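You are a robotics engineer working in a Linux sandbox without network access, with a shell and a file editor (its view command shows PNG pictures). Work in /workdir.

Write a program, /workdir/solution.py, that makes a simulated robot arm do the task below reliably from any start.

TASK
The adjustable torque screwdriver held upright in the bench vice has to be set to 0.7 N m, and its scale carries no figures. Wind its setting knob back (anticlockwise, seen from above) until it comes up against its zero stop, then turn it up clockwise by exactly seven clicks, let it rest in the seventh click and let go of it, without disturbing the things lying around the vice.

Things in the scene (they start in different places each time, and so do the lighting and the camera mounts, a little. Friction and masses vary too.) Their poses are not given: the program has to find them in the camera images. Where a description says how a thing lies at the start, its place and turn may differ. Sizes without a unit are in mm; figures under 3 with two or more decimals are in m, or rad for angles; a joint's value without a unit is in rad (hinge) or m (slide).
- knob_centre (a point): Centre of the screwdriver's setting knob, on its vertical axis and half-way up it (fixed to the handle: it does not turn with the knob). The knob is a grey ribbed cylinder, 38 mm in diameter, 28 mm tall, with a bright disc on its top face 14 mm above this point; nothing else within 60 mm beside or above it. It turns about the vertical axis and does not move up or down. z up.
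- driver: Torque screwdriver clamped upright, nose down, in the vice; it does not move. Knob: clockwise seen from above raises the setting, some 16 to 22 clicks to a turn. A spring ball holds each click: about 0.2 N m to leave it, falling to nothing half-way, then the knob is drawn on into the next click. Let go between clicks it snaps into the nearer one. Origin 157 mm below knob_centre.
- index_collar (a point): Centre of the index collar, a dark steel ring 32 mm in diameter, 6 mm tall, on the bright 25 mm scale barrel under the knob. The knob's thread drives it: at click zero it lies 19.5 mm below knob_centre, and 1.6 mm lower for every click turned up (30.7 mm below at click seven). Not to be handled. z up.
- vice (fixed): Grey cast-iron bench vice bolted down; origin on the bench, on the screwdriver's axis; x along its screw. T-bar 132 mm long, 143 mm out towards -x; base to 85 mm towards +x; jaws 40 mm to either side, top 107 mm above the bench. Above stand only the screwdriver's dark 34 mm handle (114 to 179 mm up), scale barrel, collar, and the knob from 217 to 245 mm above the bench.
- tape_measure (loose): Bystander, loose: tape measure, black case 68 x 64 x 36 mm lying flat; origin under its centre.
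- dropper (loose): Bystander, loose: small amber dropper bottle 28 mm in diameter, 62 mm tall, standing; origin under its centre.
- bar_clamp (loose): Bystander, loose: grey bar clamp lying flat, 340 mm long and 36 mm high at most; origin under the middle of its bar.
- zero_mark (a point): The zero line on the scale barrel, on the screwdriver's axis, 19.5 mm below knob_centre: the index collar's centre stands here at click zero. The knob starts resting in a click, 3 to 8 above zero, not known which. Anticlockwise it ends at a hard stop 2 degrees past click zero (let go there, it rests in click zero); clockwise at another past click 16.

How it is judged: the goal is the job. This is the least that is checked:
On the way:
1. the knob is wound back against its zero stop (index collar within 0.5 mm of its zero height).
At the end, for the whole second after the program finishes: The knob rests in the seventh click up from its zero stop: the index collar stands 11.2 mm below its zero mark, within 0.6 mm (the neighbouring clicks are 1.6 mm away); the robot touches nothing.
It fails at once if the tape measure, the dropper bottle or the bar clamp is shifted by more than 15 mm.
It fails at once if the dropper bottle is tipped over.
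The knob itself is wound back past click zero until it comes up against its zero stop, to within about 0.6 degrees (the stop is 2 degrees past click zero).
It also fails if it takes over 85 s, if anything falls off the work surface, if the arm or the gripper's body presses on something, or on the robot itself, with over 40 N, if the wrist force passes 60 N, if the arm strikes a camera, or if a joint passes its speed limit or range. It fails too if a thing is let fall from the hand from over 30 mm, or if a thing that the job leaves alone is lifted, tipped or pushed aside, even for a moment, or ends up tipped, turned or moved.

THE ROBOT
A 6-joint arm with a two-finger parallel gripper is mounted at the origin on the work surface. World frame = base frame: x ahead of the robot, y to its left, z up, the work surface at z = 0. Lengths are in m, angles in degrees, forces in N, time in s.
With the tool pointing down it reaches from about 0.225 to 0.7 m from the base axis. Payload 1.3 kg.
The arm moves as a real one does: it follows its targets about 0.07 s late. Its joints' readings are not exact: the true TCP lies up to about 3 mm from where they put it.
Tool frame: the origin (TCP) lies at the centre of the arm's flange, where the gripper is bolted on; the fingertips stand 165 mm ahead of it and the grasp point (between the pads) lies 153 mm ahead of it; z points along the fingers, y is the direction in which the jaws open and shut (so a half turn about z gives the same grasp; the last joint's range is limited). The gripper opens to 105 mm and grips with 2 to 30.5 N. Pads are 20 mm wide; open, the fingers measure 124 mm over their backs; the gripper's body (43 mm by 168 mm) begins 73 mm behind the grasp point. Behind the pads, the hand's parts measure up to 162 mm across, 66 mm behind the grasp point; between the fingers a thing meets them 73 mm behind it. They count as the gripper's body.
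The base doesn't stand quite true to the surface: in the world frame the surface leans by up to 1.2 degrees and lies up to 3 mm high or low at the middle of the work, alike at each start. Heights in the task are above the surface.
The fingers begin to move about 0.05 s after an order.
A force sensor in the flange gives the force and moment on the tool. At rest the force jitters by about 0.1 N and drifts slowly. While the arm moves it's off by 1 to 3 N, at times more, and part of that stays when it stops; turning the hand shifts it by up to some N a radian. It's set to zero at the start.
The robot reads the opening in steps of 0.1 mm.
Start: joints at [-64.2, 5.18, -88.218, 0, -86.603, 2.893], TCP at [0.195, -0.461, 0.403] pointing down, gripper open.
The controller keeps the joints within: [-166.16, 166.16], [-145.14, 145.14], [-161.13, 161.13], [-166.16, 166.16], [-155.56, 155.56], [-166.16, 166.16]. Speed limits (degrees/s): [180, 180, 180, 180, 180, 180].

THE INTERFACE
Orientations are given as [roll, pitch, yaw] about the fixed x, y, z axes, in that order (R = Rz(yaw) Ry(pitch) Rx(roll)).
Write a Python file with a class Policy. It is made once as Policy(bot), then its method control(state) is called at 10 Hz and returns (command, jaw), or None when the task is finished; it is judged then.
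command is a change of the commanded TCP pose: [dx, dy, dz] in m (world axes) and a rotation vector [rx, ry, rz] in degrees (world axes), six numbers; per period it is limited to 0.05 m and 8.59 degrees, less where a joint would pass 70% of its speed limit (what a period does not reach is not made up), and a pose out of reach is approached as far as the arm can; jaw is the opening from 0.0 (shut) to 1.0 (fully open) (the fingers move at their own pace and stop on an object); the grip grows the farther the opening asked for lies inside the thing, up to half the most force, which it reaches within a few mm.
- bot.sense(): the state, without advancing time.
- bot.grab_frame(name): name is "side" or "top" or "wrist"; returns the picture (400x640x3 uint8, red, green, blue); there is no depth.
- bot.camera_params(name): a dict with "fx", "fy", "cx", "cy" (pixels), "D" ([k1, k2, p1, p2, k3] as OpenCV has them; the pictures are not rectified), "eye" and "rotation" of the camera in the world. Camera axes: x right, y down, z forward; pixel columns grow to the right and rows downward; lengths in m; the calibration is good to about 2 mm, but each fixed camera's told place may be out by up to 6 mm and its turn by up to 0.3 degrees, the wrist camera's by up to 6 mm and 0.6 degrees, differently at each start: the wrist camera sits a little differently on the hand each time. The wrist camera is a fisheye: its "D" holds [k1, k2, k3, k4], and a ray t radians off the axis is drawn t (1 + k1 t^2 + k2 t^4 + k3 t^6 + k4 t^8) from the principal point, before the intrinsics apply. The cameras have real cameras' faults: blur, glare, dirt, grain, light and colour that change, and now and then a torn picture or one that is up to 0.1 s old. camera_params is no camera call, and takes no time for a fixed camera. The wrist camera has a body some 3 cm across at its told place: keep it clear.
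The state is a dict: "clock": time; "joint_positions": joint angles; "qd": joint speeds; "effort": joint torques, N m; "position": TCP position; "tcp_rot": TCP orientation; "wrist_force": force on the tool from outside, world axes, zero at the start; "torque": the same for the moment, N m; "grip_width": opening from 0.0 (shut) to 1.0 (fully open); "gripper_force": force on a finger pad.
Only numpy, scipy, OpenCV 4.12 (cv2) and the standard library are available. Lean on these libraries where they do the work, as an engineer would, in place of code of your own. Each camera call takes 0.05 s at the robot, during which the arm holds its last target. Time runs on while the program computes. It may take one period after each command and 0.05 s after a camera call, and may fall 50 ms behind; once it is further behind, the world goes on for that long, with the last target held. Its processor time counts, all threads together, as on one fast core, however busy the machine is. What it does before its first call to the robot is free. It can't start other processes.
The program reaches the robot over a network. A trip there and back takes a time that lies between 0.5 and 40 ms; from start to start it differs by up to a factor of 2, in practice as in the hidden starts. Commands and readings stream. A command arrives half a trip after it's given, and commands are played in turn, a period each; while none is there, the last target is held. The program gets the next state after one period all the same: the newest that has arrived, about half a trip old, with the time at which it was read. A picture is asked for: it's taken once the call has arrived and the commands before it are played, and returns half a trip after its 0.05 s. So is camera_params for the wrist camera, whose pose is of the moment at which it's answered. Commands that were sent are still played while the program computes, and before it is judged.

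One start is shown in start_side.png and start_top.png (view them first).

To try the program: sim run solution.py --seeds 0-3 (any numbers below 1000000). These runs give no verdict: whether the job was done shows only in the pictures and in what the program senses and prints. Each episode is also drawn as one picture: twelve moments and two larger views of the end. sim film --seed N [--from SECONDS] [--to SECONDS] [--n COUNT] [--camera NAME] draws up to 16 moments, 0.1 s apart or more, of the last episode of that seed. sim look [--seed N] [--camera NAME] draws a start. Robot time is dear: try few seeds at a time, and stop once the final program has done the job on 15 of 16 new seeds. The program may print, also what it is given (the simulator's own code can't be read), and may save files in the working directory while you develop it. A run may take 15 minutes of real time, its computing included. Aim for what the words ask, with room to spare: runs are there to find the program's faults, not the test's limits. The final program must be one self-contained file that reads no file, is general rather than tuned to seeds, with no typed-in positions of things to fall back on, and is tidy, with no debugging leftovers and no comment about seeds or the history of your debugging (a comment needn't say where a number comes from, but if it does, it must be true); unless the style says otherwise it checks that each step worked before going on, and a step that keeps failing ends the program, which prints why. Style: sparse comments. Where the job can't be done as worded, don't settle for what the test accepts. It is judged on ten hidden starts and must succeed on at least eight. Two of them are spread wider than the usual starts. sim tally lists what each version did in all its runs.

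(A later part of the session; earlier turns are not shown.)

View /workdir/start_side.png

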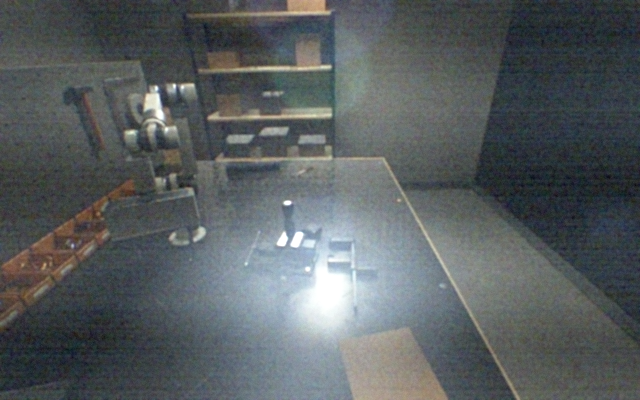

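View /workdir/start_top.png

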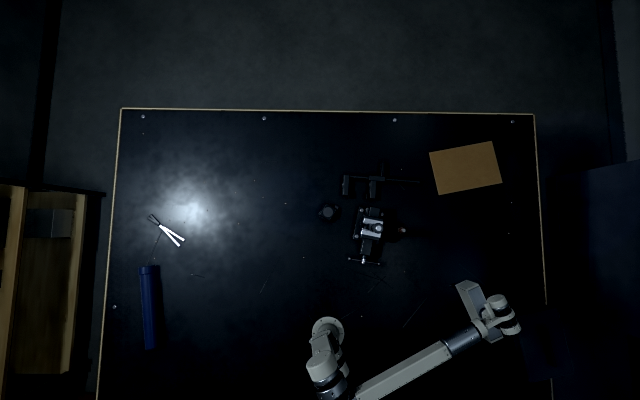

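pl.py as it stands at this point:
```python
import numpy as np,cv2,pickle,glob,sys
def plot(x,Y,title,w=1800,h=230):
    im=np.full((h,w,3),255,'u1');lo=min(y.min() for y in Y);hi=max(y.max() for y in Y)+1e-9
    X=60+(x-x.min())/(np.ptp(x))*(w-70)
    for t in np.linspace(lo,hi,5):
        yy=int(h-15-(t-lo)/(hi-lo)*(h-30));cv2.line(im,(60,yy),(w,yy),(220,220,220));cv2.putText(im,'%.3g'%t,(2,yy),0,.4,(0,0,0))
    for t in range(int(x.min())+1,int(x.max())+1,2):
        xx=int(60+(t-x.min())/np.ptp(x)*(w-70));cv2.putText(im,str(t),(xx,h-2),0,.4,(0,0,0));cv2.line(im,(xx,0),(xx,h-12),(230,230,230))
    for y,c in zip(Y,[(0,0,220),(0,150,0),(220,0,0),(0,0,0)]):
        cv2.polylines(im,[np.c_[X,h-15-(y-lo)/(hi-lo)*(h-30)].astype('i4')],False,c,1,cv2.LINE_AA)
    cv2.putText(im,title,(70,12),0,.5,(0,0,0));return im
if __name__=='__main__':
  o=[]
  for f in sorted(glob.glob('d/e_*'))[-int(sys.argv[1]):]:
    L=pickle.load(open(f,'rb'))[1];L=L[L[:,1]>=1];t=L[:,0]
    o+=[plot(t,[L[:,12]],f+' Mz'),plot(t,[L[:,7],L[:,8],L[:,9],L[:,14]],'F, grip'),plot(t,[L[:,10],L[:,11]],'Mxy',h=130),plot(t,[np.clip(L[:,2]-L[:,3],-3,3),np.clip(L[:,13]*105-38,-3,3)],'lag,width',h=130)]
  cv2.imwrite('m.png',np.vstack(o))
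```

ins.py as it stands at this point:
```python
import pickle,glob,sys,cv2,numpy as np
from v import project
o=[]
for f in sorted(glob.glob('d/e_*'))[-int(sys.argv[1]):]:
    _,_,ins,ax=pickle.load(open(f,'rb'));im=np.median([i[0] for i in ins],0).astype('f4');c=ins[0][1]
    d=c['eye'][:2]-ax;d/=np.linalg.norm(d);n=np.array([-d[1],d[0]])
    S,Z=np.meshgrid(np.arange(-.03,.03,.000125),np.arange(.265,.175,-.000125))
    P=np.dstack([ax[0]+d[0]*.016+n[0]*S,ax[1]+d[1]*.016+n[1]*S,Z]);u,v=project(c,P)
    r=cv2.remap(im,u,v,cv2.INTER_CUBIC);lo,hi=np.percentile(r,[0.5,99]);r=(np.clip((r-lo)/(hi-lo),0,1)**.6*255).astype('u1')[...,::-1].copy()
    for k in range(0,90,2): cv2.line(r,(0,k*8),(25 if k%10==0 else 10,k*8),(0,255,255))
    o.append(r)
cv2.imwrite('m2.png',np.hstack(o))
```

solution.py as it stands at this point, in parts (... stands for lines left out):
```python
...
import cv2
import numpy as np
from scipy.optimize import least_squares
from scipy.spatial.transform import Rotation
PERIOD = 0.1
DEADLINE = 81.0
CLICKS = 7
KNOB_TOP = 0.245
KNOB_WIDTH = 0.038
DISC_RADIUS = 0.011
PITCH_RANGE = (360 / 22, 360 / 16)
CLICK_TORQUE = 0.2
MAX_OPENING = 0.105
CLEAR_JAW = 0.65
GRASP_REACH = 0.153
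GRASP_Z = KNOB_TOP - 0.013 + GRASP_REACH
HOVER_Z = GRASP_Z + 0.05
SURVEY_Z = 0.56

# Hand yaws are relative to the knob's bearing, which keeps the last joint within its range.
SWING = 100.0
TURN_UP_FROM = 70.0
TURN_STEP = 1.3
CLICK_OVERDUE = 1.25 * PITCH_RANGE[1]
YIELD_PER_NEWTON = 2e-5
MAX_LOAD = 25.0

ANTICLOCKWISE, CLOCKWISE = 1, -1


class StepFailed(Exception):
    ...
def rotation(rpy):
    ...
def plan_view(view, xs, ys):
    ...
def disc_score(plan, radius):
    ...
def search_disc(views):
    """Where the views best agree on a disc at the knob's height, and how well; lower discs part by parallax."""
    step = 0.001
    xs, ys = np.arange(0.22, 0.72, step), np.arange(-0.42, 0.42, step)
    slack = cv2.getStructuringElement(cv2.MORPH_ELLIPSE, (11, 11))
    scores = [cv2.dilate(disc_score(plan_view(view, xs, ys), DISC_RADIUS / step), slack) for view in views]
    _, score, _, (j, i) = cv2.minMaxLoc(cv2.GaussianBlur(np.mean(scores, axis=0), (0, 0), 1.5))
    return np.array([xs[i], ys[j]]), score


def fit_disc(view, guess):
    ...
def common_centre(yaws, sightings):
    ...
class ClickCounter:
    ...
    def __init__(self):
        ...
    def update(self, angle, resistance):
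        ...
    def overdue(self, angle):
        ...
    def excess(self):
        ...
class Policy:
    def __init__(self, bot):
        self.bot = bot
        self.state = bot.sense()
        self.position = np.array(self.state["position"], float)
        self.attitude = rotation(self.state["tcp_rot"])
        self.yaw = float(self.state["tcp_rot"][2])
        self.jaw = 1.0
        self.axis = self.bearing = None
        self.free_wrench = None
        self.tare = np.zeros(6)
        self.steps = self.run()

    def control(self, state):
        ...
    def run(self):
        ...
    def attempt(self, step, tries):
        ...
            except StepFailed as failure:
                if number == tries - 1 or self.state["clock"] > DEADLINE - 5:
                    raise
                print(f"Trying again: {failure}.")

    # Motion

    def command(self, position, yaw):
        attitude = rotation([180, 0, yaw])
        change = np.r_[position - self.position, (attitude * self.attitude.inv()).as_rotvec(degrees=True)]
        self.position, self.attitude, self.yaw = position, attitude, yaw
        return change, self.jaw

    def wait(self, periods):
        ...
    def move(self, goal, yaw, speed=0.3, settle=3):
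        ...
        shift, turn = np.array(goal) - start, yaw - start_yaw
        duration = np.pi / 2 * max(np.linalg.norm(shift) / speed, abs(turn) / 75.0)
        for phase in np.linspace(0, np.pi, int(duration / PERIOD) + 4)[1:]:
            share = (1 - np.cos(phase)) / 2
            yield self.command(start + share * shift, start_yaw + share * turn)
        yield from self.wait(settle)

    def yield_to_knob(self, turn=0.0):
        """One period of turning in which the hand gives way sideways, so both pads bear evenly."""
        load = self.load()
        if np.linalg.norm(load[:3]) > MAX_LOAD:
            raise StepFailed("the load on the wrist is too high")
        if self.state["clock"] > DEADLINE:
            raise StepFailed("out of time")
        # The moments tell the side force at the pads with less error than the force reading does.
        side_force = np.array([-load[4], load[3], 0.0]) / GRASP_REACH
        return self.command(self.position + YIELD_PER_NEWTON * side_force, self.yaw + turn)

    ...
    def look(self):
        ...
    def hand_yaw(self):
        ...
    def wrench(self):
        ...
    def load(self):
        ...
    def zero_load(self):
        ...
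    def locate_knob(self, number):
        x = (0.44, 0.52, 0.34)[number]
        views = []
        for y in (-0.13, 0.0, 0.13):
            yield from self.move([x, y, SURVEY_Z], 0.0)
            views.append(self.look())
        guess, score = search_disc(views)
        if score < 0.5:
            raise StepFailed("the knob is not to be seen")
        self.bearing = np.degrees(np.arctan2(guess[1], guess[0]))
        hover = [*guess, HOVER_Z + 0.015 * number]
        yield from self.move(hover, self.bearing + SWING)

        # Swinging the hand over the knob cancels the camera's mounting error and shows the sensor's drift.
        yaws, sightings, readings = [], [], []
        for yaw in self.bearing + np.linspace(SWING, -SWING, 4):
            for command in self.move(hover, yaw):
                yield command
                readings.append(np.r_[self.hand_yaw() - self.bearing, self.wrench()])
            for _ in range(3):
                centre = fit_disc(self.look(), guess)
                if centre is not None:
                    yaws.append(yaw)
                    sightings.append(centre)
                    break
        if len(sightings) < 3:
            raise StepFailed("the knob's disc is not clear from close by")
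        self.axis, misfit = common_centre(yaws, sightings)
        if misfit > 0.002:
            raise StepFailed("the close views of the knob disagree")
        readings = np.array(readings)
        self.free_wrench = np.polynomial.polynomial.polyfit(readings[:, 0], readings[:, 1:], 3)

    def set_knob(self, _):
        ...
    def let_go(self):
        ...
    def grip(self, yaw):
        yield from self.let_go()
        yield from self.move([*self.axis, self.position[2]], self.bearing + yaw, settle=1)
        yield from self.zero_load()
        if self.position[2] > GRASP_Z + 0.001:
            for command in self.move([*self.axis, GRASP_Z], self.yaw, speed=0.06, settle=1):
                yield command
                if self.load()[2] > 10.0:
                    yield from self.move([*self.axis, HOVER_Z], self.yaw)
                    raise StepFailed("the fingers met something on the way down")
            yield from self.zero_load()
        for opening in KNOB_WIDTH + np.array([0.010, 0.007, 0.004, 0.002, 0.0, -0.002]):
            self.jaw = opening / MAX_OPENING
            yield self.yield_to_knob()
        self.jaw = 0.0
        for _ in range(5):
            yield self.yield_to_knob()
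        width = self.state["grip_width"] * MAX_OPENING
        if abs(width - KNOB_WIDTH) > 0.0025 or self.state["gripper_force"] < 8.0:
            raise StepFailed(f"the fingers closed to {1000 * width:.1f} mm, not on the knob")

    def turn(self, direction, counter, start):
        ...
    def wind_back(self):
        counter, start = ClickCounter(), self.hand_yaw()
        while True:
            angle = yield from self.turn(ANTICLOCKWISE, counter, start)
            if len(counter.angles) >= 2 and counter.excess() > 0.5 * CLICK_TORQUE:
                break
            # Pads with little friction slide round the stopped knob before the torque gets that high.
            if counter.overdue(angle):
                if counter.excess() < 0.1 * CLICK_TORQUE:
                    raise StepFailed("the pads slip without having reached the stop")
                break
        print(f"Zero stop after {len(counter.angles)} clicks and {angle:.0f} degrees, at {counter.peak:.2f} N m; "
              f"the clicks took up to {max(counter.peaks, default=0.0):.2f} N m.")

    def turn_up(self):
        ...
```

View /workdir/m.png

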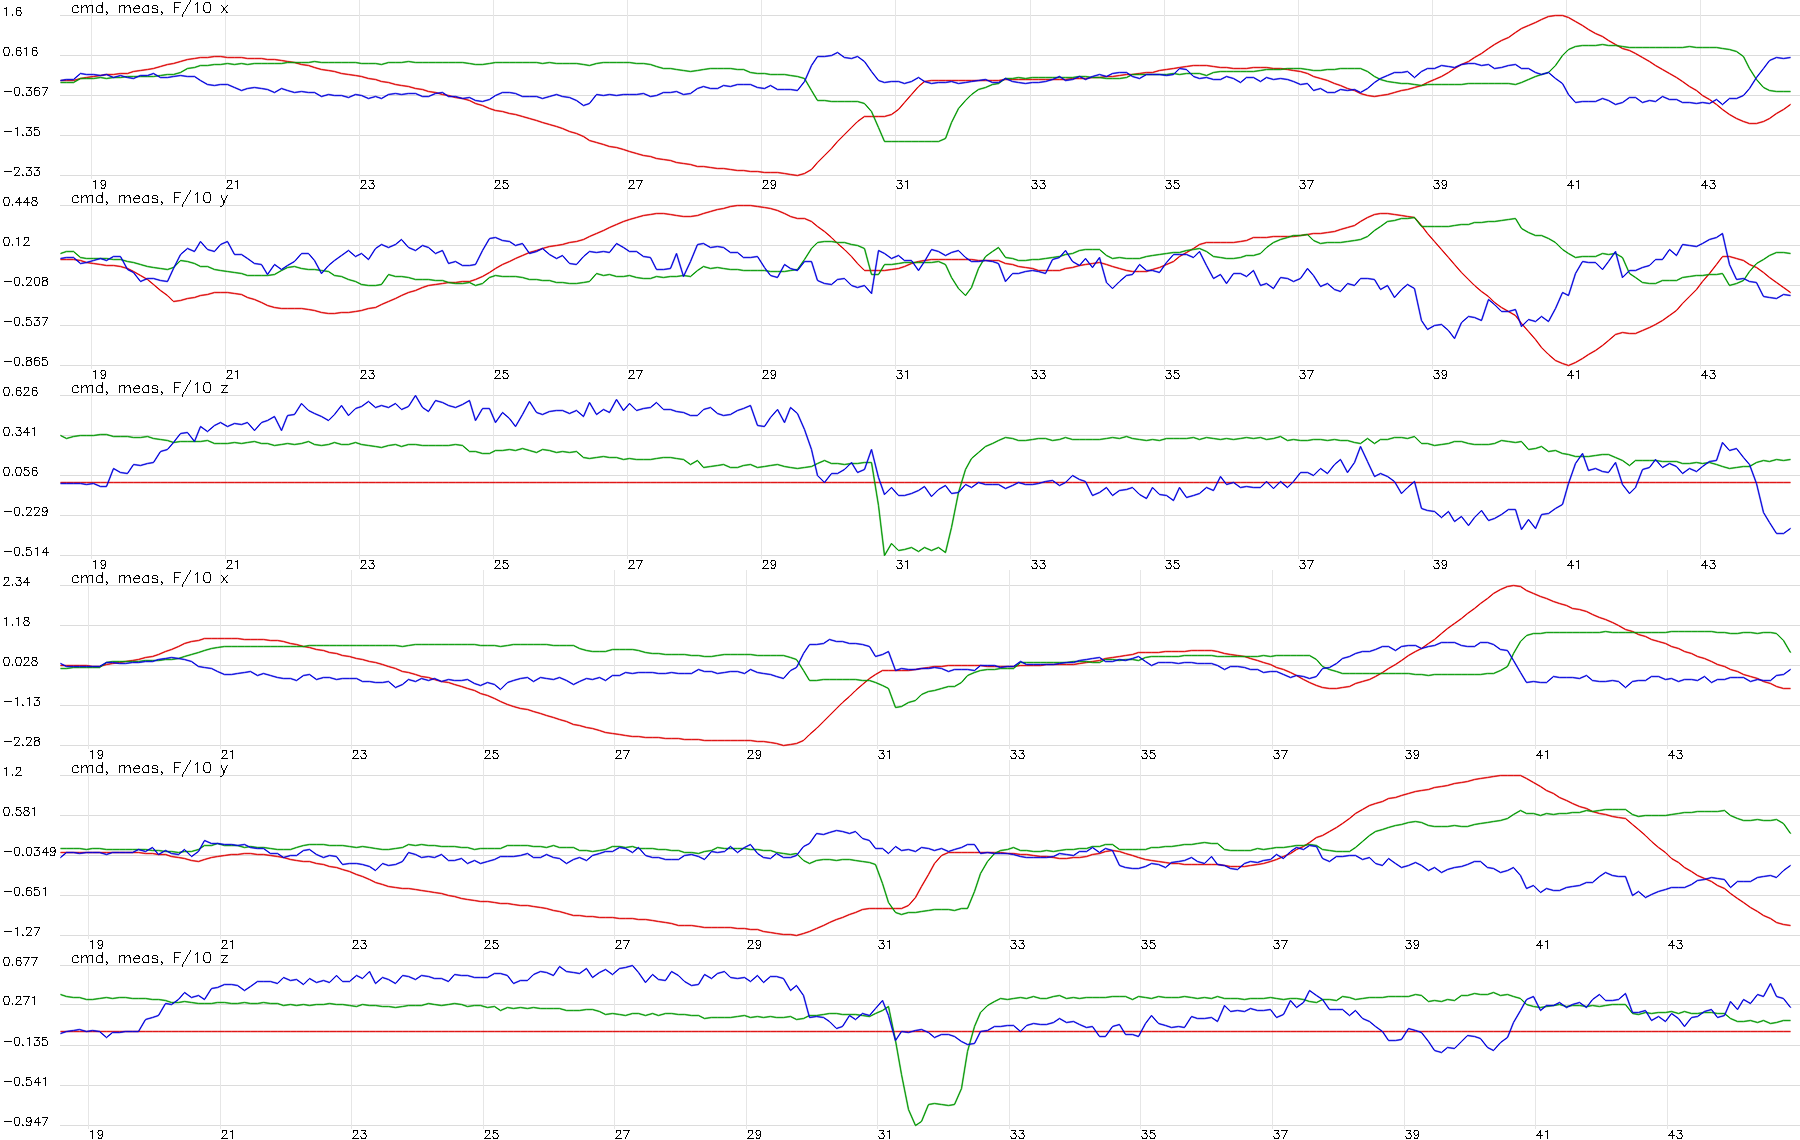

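```bash
cd /workdir; python3 - <<'E'
s=open('solution.py').read()
s=s.replace("YIELD_PER_NEWTON = 2e-5","YIELD_PER_NEWTON = 1.5e-4")
s=s.replace('''in which the hand gives way sideways, so both pads bear evenly."""''','''in which the hand gives way like a spring, so both pads bear evenly."""''')
s=s.replace('''        side_force = np.array([-load[4], load[3], 0.0]) / GRASP_REACH
        return self.command(self.position + YIELD_PER_NEWTON * side_force, self.yaw + turn)
''','''        force = np.array([-load[4] / GRASP_REACH, load[3] / GRASP_REACH, load[2]])
        goal = np.r_[self.axis, GRASP_Z] + YIELD_PER_NEWTON * force
        return self.command(self.position + 0.2 * (goal - self.position), self.yaw + turn)
''')
s=s.replace("if self.position[2] > GRASP_Z + 0.001:","if self.position[2] > GRASP_Z + 0.005:")
open('solution.py','w').write(s)
E
cat solution.py dev.txt > p3.py; sim run p3.py --seeds 4-7; python3 pl.py 2; python3 ins.py 4
```

View /workdir/m.png

View /workdir/m2.png

```text
seed 4: ran (52.0 s, 0.16 s of it while the program computed)
  peaks (forces smoothed over 0.04 s; joint_speed as a share of its limit): {'wrist_N': 4.29, 'joint_speed': 0.43}
  printed:
    search (array([0.496, 0.026]), 0.938011109828949)
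    centre (array([0.49466717, 0.02704555]), np.float64(4.386028194085369e-05)) 4
    Zero stop after 7 clicks and 147 degrees, at 0.38 N m; the clicks took up to 0.20 N m.
    7 clicks up, 20.1 degrees apart, the first at 14; 0.05 N m at rest.
    Done: the knob rests in click 7.
    end 46.7417
seed 5: ran (49.5 s, 0.15 s of it while the program computed)
  peaks (forces smoothed over 0.04 s; joint_speed as a share of its limit): {'wrist_N': 8.86, 'joint_speed': 0.45}
  printed:
    search (array([ 0.602, -0.007]), 0.9258713722229004)
    centre (array([ 0.59787819, -0.00380517]), np.float64(7.230147140908513e-05)) 4
    Zero stop after 5 clicks and 105 degrees, at 0.31 N m; the clicks took up to 0.20 N m.
    7 clicks up, 20.1 degrees apart, the first at 14; -0.02 N m at rest.
    Done: the knob rests in click 7.
    end 44.2667
seed 6: ran (47.67 s, 0.18 s of it while the program computed)
  peaks (forces smoothed over 0.04 s; joint_speed as a share of its limit): {'wrist_N': 8.24, 'joint_speed': 0.47}
  printed:
    search (array([ 0.607, -0.076]), 0.949977457523346)
    centre (array([ 0.60709369, -0.07271668]), np.float64(3.8624445615728536e-05)) 4
    Zero stop after 3 clicks and 70 degrees, at 0.34 N m; the clicks took up to 0.22 N m.
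    7 clicks up, 20.1 degrees apart, the first at 14; 0.01 N m at rest.
    Done: the knob rests in click 7.
    end 42.3667
seed 7: ran (52.57 s, 0.33 s of it while the program computed)
  peaks (forces smoothed over 0.04 s; joint_speed as a share of its limit): {'wrist_N': 7.81, 'joint_speed': 0.37}
  printed:
    search (array([0.565, 0.252]), 0.9176744222640991)
    centre (array([0.56363972, 0.24939335]), np.float64(2.246948816778108e-05)) 4
    Zero stop after 7 clicks and 147 degrees, at 0.36 N m; the clicks took up to 0.19 N m.
    7 clicks up, 20.1 degrees apart, the first at 14; 0.02 N m at rest.
    Done: the knob rests in click 7.
    end 47.3
seed 4 drawn, picture: /workdir/pics/film_15_4.png
seed 5 drawn, picture: /workdir/pics/film_15_5.png
seed 6 drawn, picture: /workdir/pics/film_15_6.png
seed 7 drawn, picture: /workdir/pics/film_15_7.png
4 run
```

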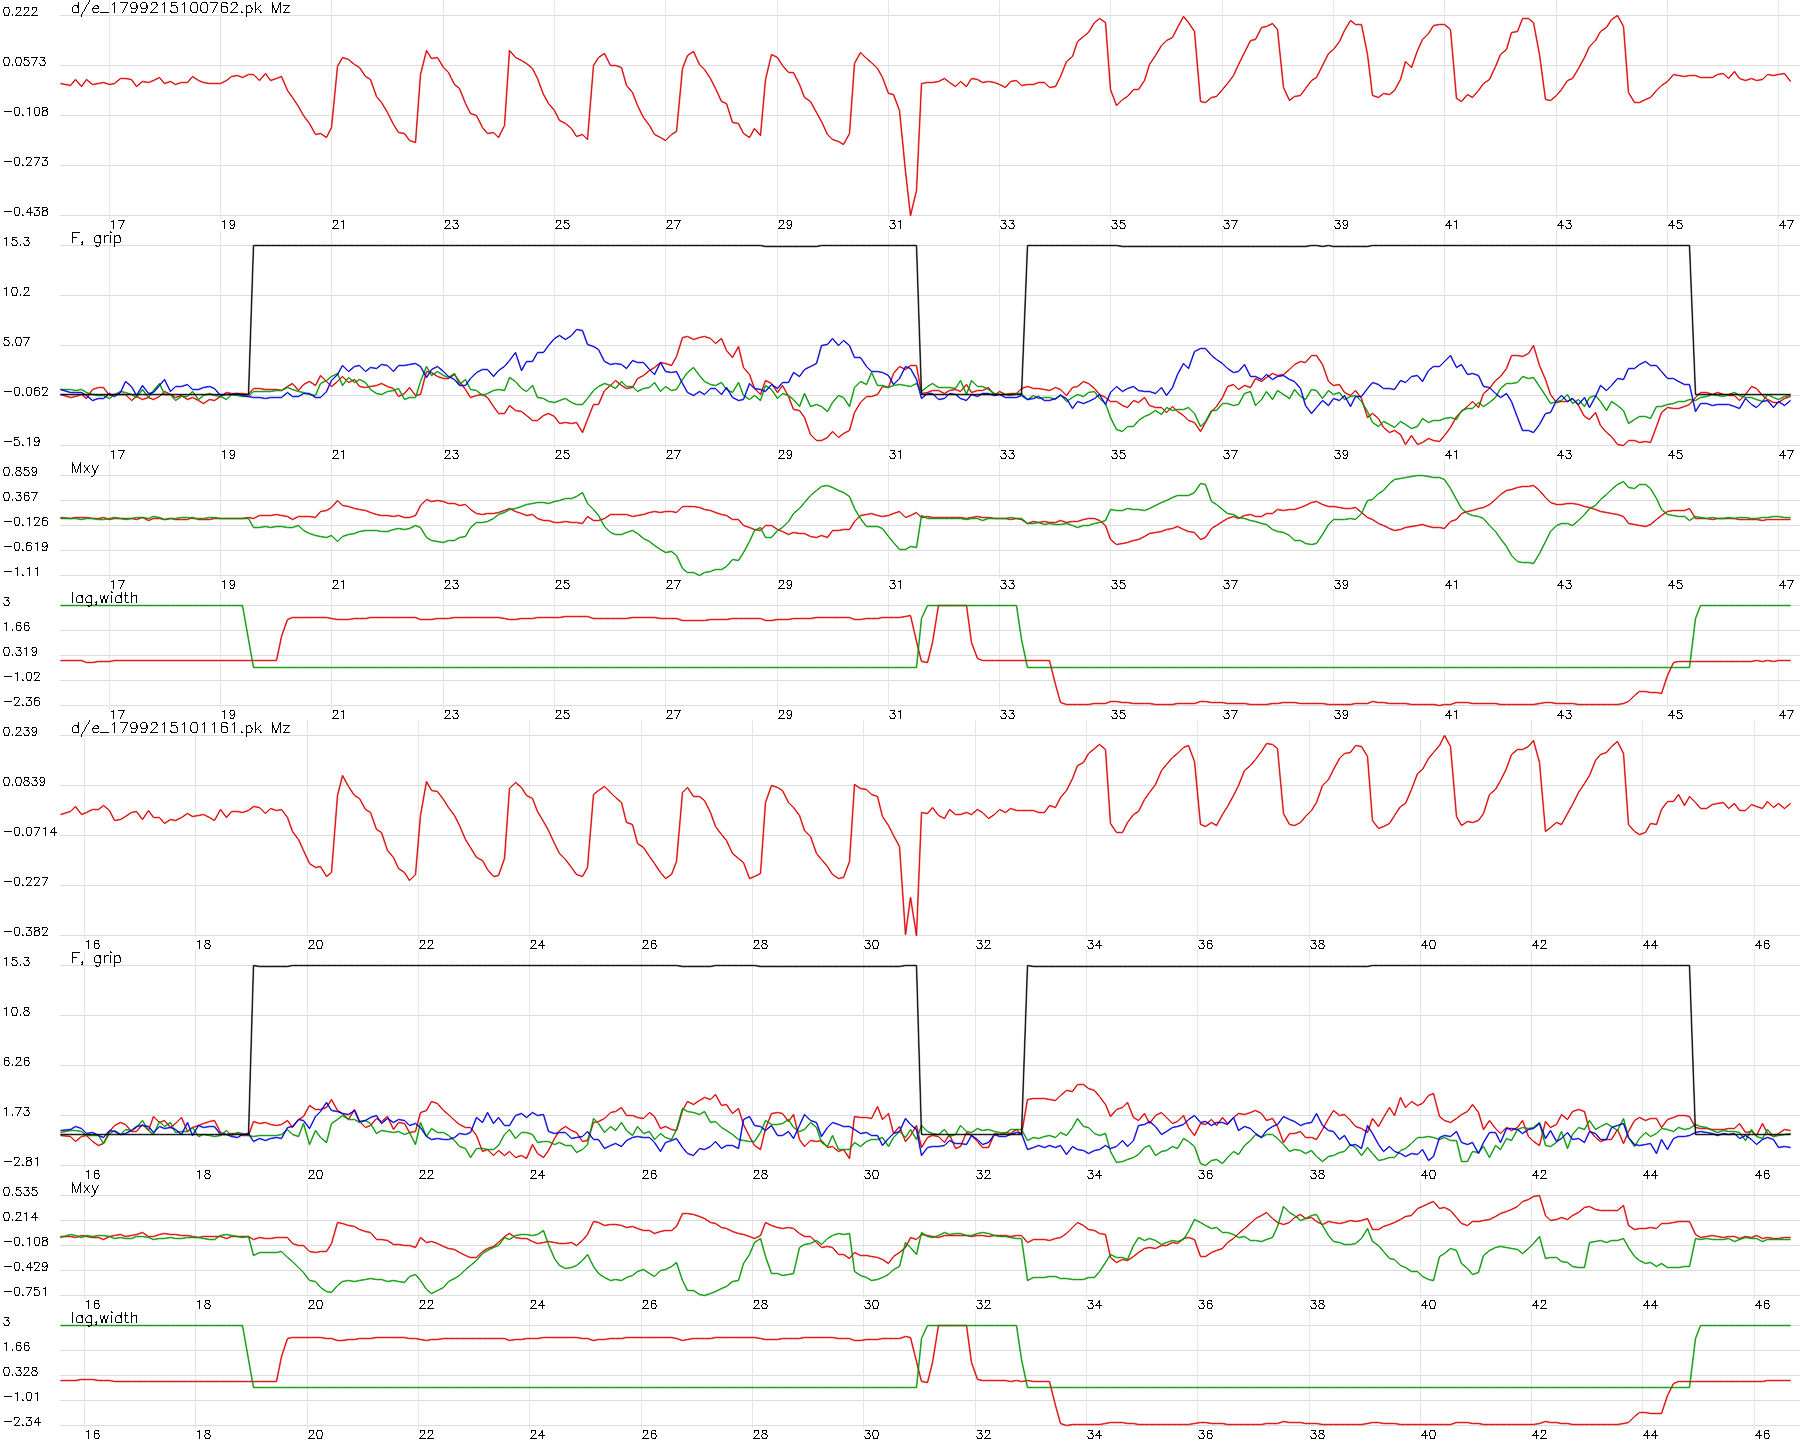

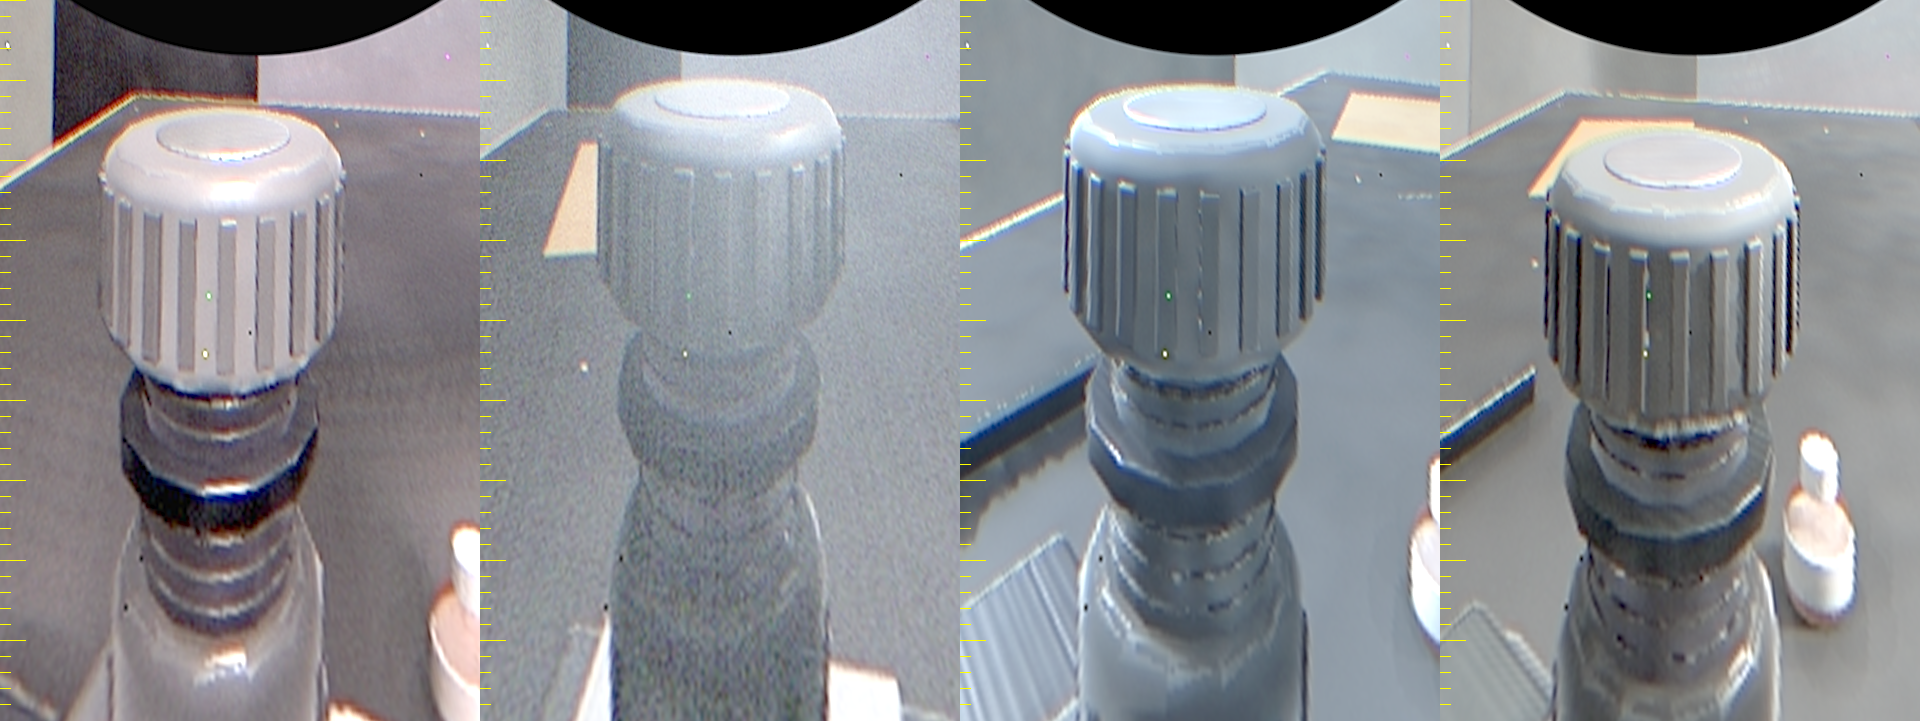

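```bash
cd /workdir; python3 - <<'E'
s=open('solution.py').read()
s=s.replace("YIELD_PER_NEWTON = 1.5e-4","YIELD_PER_NEWTON = 8e-5").replace("0.2 * (goal","0.4 * (goal")
s=s.replace('''    def yield_to_knob(''','''    def reach(self, goal, yaw, speed=0.3):
        """Move and check the arrival; the controller drops what a period cannot reach."""
        for _ in range(2):
            yield from self.move(goal, yaw, speed)
            if np.linalg.norm(self.state["position"] - self.position) < 0.002 and abs(self.hand_yaw() - yaw) < 1.0:
                return
            self.adopt_pose()
        raise StepFailed(f"the arm cannot reach {np.round(goal, 3)}")

    def yield_to_knob(''')
s=s.replace('''        self.position = np.array(self.state["position"], float)
        self.attitude = rotation(self.state["tcp_rot"])
        self.yaw = float(self.state["tcp_rot"][2])
        self.jaw = 1.0
        self.axis''','''        self.adopt_pose()
        self.jaw = 1.0
        self.axis''')
s=s.replace('''    def command(self''','''    def adopt_pose(self):
        self.position = np.array(self.state["position"], float)
        self.attitude = rotation(self.state["tcp_rot"])
        self.yaw = float(self.state["tcp_rot"][2])

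    def command(self''')
s=s.replace("yield from self.move([x, y, SURVEY_Z], 0.0)","yield from self.reach([x, y, SURVEY_Z], 0.0)")
s=s.replace("yield from self.move(hover, self.bearing + SWING)","yield from self.reach(hover, self.bearing + SWING, speed=0.2)")
s=s.replace("x = (0.44, 0.52, 0.34)[number]","x = (0.47, 0.55, 0.35)[number]")
s=s.replace("np.arange(0.22, 0.72, step), np.arange(-0.42, 0.42, step)","np.arange(0.2, 0.74, step), np.arange(-0.48, 0.48, step)")
s=s.replace("HOVER_Z + 0.015 * number","HOVER_Z + 0.01 * number")
open('solution.py','w').write(s)
E
cat solution.py dev.txt > p3.py; sim run p3.py --seeds 7 | grep -v drawn
cat solution.py dev.txt | sed 's/        self.jaw = 0.0/        self.jaw = 0.0362 \/ MAX_OPENING/; s/CLICK_TORQUE:\n//; s/counter.excess() > 0.5 \* CLICK_TORQUE/counter.excess() > 9/' > p4.py
cat >> p4.py <<'E'
    once=True
    def turn_up(s):
        if s.once:
            s.once=False; raise StepFailed('forced')
        yield from super().turn_up()
E
sim run p4.py --seeds 6 | grep -v drawn; python3 pl.py 2
```

View /workdir/m.png

```text
seed 7: ran (52.56 s, 0.22 s of it while the program computed)
  peaks (forces smoothed over 0.04 s; joint_speed as a share of its limit): {'wrist_N': 7.31, 'joint_speed': 0.37}
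  printed:
    search (array([0.565, 0.252]), 0.9133129715919495)
    centre (array([0.56364505, 0.24940929]), np.float64(2.0301420329885828e-05)) 4
    Zero stop after 7 clicks and 147 degrees, at 0.32 N m; the clicks took up to 0.21 N m.
    7 clicks up, 20.1 degrees apart, the first at 14; 0.01 N m at rest.
    Done: the knob rests in click 7.
    end 47.2917
1 run
seed 6: ran (61.65 s, 0.27 s of it while the program computed)
  peaks (forces smoothed over 0.04 s; joint_speed as a share of its limit): {'wrist_N': 7.91, 'joint_speed': 0.43}
  printed:
    search (array([ 0.607, -0.075]), 0.9511058330535889)
    centre (array([ 0.6070595 , -0.07274287]), np.float64(8.785981515644671e-05)) 4
    Zero stop after 3 clicks and 82 degrees, at 0.36 N m; the clicks took up to 0.22 N m.
    Trying again: forced.
    Zero stop after 0 clicks and 29 degrees, at 0.40 N m; the clicks took up to 0.00 N m.
    7 clicks up, 20.1 degrees apart, the first at 14; -0.04 N m at rest.
    Done: the knob rests in click 7.
    end 56.35
1 run
```

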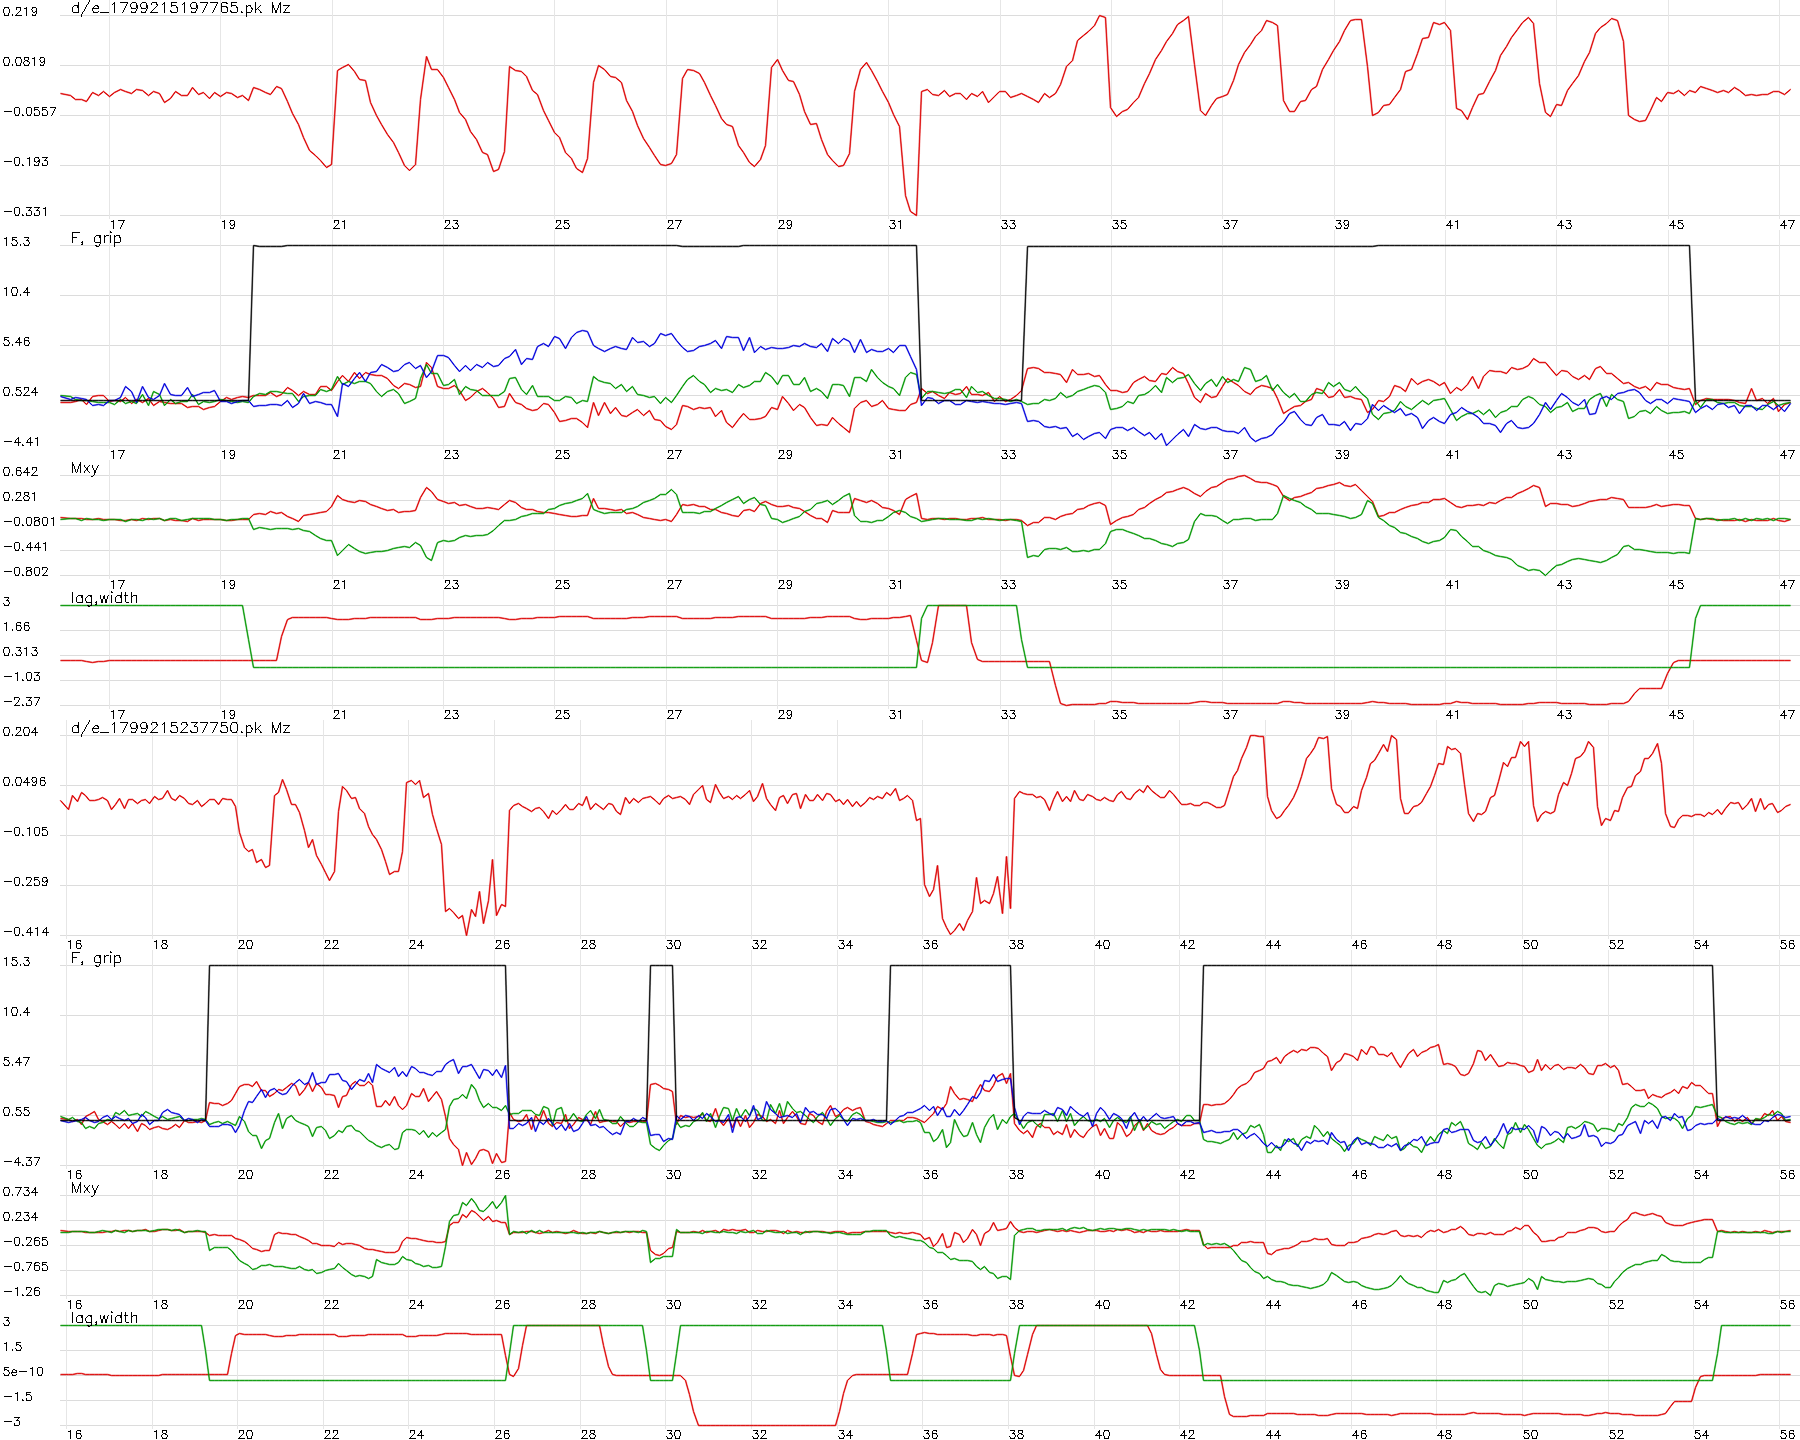

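```bash
cd /workdir; sim run solution.py --seeds 100-107 | grep -v drawn
```

```text
seed 100: ran (48.36 s, 0.28 s of it while the program computed)
  peaks (forces smoothed over 0.04 s; joint_speed as a share of its limit): {'wrist_N': 8.82, 'joint_speed': 0.43}
  printed:
    Zero stop after 7 clicks and 148 degrees, at 0.34 N m; the clicks took up to 0.22 N m.
    7 clicks up, 20.2 degrees apart, the first at 13; 0.04 N m at rest.
    Done: the knob rests in click 7.
seed 101: ran (45.95 s, 0.28 s of it while the program computed)
  peaks (forces smoothed over 0.04 s; joint_speed as a share of its limit): {'wrist_N': 8.52, 'joint_speed': 0.41}
  printed:
    Zero stop after 5 clicks and 104 degrees, at 0.38 N m; the clicks took up to 0.21 N m.
    7 clicks up, 20.1 degrees apart, the first at 13; 0.10 N m at rest.
    Done: the knob rests in click 7.
seed 102: ran (48.48 s, 0.23 s of it while the program computed)
  peaks (forces smoothed over 0.04 s; joint_speed as a share of its limit): {'wrist_N': 4.05, 'joint_speed': 0.41}
  printed:
    Zero stop after 7 clicks and 148 degrees, at 0.35 N m; the clicks took up to 0.20 N m.
    7 clicks up, 20.1 degrees apart, the first at 13; 0.03 N m at rest.
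    Done: the knob rests in click 7.
seed 103: ran (45.08 s, 0.33 s of it while the program computed)
  peaks (forces smoothed over 0.04 s; joint_speed as a share of its limit): {'wrist_N': 7.06, 'joint_speed': 0.44}
  printed:
    Zero stop after 4 clicks and 89 degrees, at 0.40 N m; the clicks took up to 0.22 N m.
    7 clicks up, 20.1 degrees apart, the first at 14; 0.02 N m at rest.
    Done: the knob rests in click 7.
seed 104: ran (45.94 s, 0.28 s of it while the program computed)
  peaks (forces smoothed over 0.04 s; joint_speed as a share of its limit): {'wrist_N': 10.26, 'joint_speed': 0.41}
  printed:
    Zero stop after 5 clicks and 104 degrees, at 0.39 N m; the clicks took up to 0.20 N m.
    7 clicks up, 20.2 degrees apart, the first at 13; 0.02 N m at rest.
    Done: the knob rests in click 7.
seed 105: ran (46.34 s, 0.26 s of it while the program computed)
  peaks (forces smoothed over 0.04 s; joint_speed as a share of its limit): {'wrist_N': 9.07, 'joint_speed': 0.37}
  printed:
    Zero stop after 5 clicks and 105 degrees, at 0.37 N m; the clicks took up to 0.26 N m.
    7 clicks up, 20.2 degrees apart, the first at 13; 0.09 N m at rest.
    Done: the knob rests in click 7.
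seed 106: ran (47.38 s, 0.33 s of it while the program computed)
  peaks (forces smoothed over 0.04 s; joint_speed as a share of its limit): {'wrist_N': 7.12, 'joint_speed': 0.39}
  printed:
    Zero stop after 6 clicks and 128 degrees, at 0.37 N m; the clicks took up to 0.20 N m.
    7 clicks up, 20.1 degrees apart, the first at 14; -0.01 N m at rest.
    Done: the knob rests in click 7.
seed 107: ran (45.21 s, 0.31 s of it while the program computed)
  peaks (forces smoothed over 0.04 s; joint_speed as a share of its limit): {'wrist_N': 4.91, 'joint_speed': 0.39}
  printed:
    Zero stop after 4 clicks and 86 degrees, at 0.41 N m; the clicks took up to 0.24 N m.
    7 clicks up, 20.1 degrees apart, the first at 14; 0.06 N m at rest.
    Done: the knob rests in click 7.
8 run
```

```bash
cd /workdir; sim run solution.py --seeds 108-115 | tail -n 70; sim tally
```

```text
seed 108: ran (46.63 s, 0.3 s of it while the program computed)
  peaks (forces smoothed over 0.04 s; joint_speed as a share of its limit): {'wrist_N': 6.1, 'joint_speed': 0.39}
  printed:
    Zero stop after 5 clicks and 112 degrees, at 0.36 N m; the clicks took up to 0.21 N m.
    7 clicks up, 20.1 degrees apart, the first at 13; 0.01 N m at rest.
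    Done: the knob rests in click 7.
seed 109: ran (48.89 s, 0.36 s of it while the program computed)
  peaks (forces smoothed over 0.04 s; joint_speed as a share of its limit): {'wrist_N': 5.32, 'joint_speed': 0.38}
  printed:
    Zero stop after 7 clicks and 148 degrees, at 0.31 N m; the clicks took up to 0.21 N m.
    7 clicks up, 20.1 degrees apart, the first at 13; 0.05 N m at rest.
    Done: the knob rests in click 7.
seed 110: ran (45.78 s, 0.17 s of it while the program computed)
  peaks (forces smoothed over 0.04 s; joint_speed as a share of its limit): {'wrist_N': 4.8, 'joint_speed': 0.44}
  printed:
    Zero stop after 5 clicks and 106 degrees, at 0.33 N m; the clicks took up to 0.22 N m.
    7 clicks up, 20.1 degrees apart, the first at 14; 0.01 N m at rest.
    Done: the knob rests in click 7.
seed 111: ran (45.39 s, 0.13 s of it while the program computed)
  peaks (forces smoothed over 0.04 s; joint_speed as a share of its limit): {'wrist_N': 6.05, 'joint_speed': 0.37}
  printed:
    Zero stop after 4 clicks and 85 degrees, at 0.39 N m; the clicks took up to 0.20 N m.
    7 clicks up, 20.1 degrees apart, the first at 14; 0.02 N m at rest.
    Done: the knob rests in click 7.
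seed 112: ran (44.92 s, 0.21 s of it while the program computed)
  peaks (forces smoothed over 0.04 s; joint_speed as a share of its limit): {'wrist_N': 6.72, 'joint_speed': 0.38}
  printed:
    Zero stop after 4 clicks and 83 degrees, at 0.45 N m; the clicks took up to 0.22 N m.
    7 clicks up, 20.1 degrees apart, the first at 14; -0.01 N m at rest.
    Done: the knob rests in click 7.
seed 113: ran (48.9 s, 0.27 s of it while the program computed)
  peaks (forces smoothed over 0.04 s; joint_speed as a share of its limit): {'wrist_N': 4.93, 'joint_speed': 0.37}
  printed:
    Zero stop after 7 clicks and 145 degrees, at 0.43 N m; the clicks took up to 0.27 N m.
    7 clicks up, 20.1 degrees apart, the first at 14; 0.00 N m at rest.
    Done: the knob rests in click 7.
seed 114: ran (48.98 s, 0.25 s of it while the program computed)
  peaks (forces smoothed over 0.04 s; joint_speed as a share of its limit): {'wrist_N': 7.54, 'joint_speed': 0.37}
  printed:
    Zero stop after 7 clicks and 150 degrees, at 0.34 N m; the clicks took up to 0.21 N m.
    7 clicks up, 20.0 degrees apart, the first at 13; -0.02 N m at rest.
    Done: the knob rests in click 7.
seed 115: ran (47.14 s, 0.26 s of it while the program computed)
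  peaks (forces smoothed over 0.04 s; joint_speed as a share of its limit): {'wrist_N': 5.65, 'joint_speed': 0.41}
  printed:
    Zero stop after 6 clicks and 125 degrees, at 0.31 N m; the clicks took up to 0.20 N m.
    7 clicks up, 20.1 degrees apart, the first at 14; 0.00 N m at rest.
    Done: the knob rests in click 7.
seed 108 drawn, picture: /workdir/pics/film_33_108.png
seed 109 drawn, picture: /workdir/pics/film_33_109.png
seed 110 drawn, picture: /workdir/pics/film_33_110.png
seed 111 drawn, picture: /workdir/pics/film_33_111.png
seed 112 drawn, picture: /workdir/pics/film_33_112.png
seed 113 drawn, picture: /workdir/pics/film_33_113.png
seed 114 drawn, picture: /workdir/pics/film_33_114.png
seed 115 drawn, picture: /workdir/pics/film_33_115.png
8 run
version 1, p0.py: 2 runs, on seeds 1-2; peak wrist force 0 N, highest fall 0 mm, largest shift of a thing to be left alone 0 mm
version 2, p1.py: 4 runs, on seeds 0-3; peak wrist force 1 N, highest fall 0 mm, largest shift of a thing to be left alone 0 mm
version 3, p2.py: 2 runs, on seeds 0-1; peak wrist force 11 N, highest fall 0 mm, largest shift of a thing to be left alone 0 mm
version 4, p3.py: 3 runs, on seeds 2-4; peak wrist force 9 N, highest fall 0 mm, largest shift of a thing to be left alone 0 mm
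version 5, p3.py: 4 runs, on seeds 4-7; peak wrist force 9 N, highest fall 0 mm, largest shift of a thing to be left alone 0 mm
version 6, p3.py: 1 runs, on seeds 7; peak wrist force 7 N, highest fall 0 mm, largest shift of a thing to be left alone 0 mm
version 7, p4.py: 1 runs, on seeds 6; peak wrist force 8 N, highest fall 0 mm, largest shift of a thing to be left alone 0 mm
version 8, solution.py as it stands: 16 runs, on seeds 100-115; peak wrist force 10 N, highest fall 0 mm, largest shift of a thing to be left alone 0 mm
```

View /workdir/pics/film_33_113.png

```bash
cd /workdir; rm -rf p[0-4].py base.py e1.txt dev.txt t.py v.py pl.py ins.py m.png m2.png d __pycache__; ls; sed -n 1,40p solution.py
```

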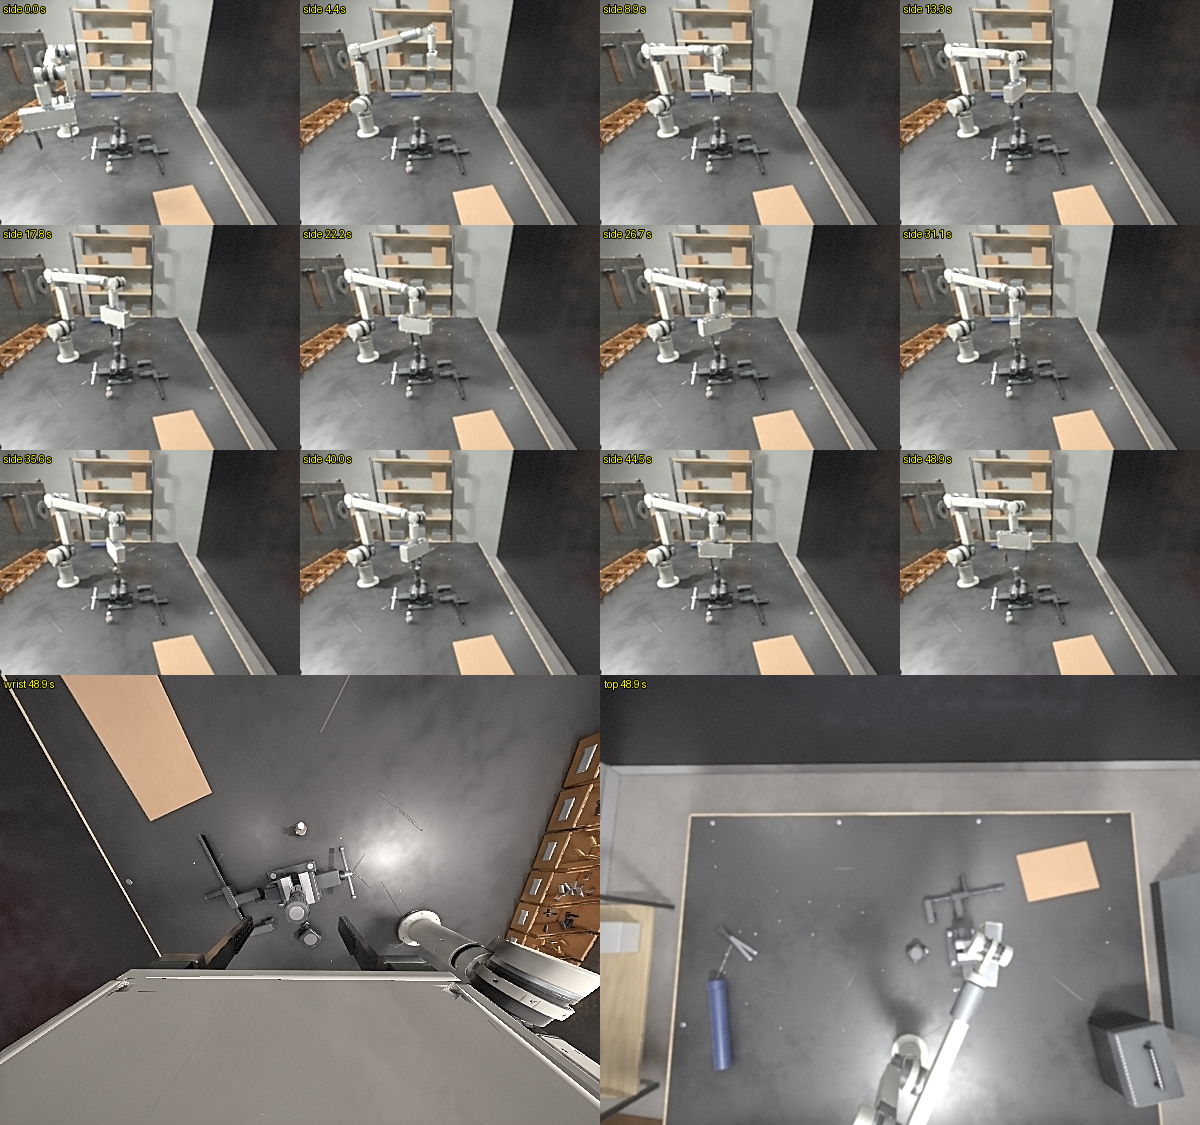

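```text
pics
solution.py
start_side.png
start_top.png
"""Set a torque screwdriver: wind its knob back to the zero stop, then up seven clicks.

The wrist camera finds the knob; the clicks and the stop are felt in the wrist moment.
"""
import cv2
import numpy as np
from scipy.optimize import least_squares
from scipy.spatial.transform import Rotation

PERIOD = 0.1
DEADLINE = 81.0
CLICKS = 7

KNOB_TOP = 0.245
KNOB_WIDTH = 0.038
DISC_RADIUS = 0.011
PITCH_RANGE = (360 / 22, 360 / 16)
CLICK_TORQUE = 0.2

MAX_OPENING = 0.105
CLEAR_JAW = 0.65
GRASP_REACH = 0.153
GRASP_Z = KNOB_TOP - 0.013 + GRASP_REACH
HOVER_Z = GRASP_Z + 0.05
SURVEY_Z = 0.56

# Hand yaws are relative to the knob's bearing, which keeps the last joint within its range.
SWING = 100.0
TURN_UP_FROM = 70.0
TURN_STEP = 1.3
CLICK_OVERDUE = 1.25 * PITCH_RANGE[1]
YIELD_PER_NEWTON = 8e-5
MAX_LOAD = 25.0

ANTICLOCKWISE, CLOCKWISE = 1, -1


class StepFailed(Exception):
    pass
```

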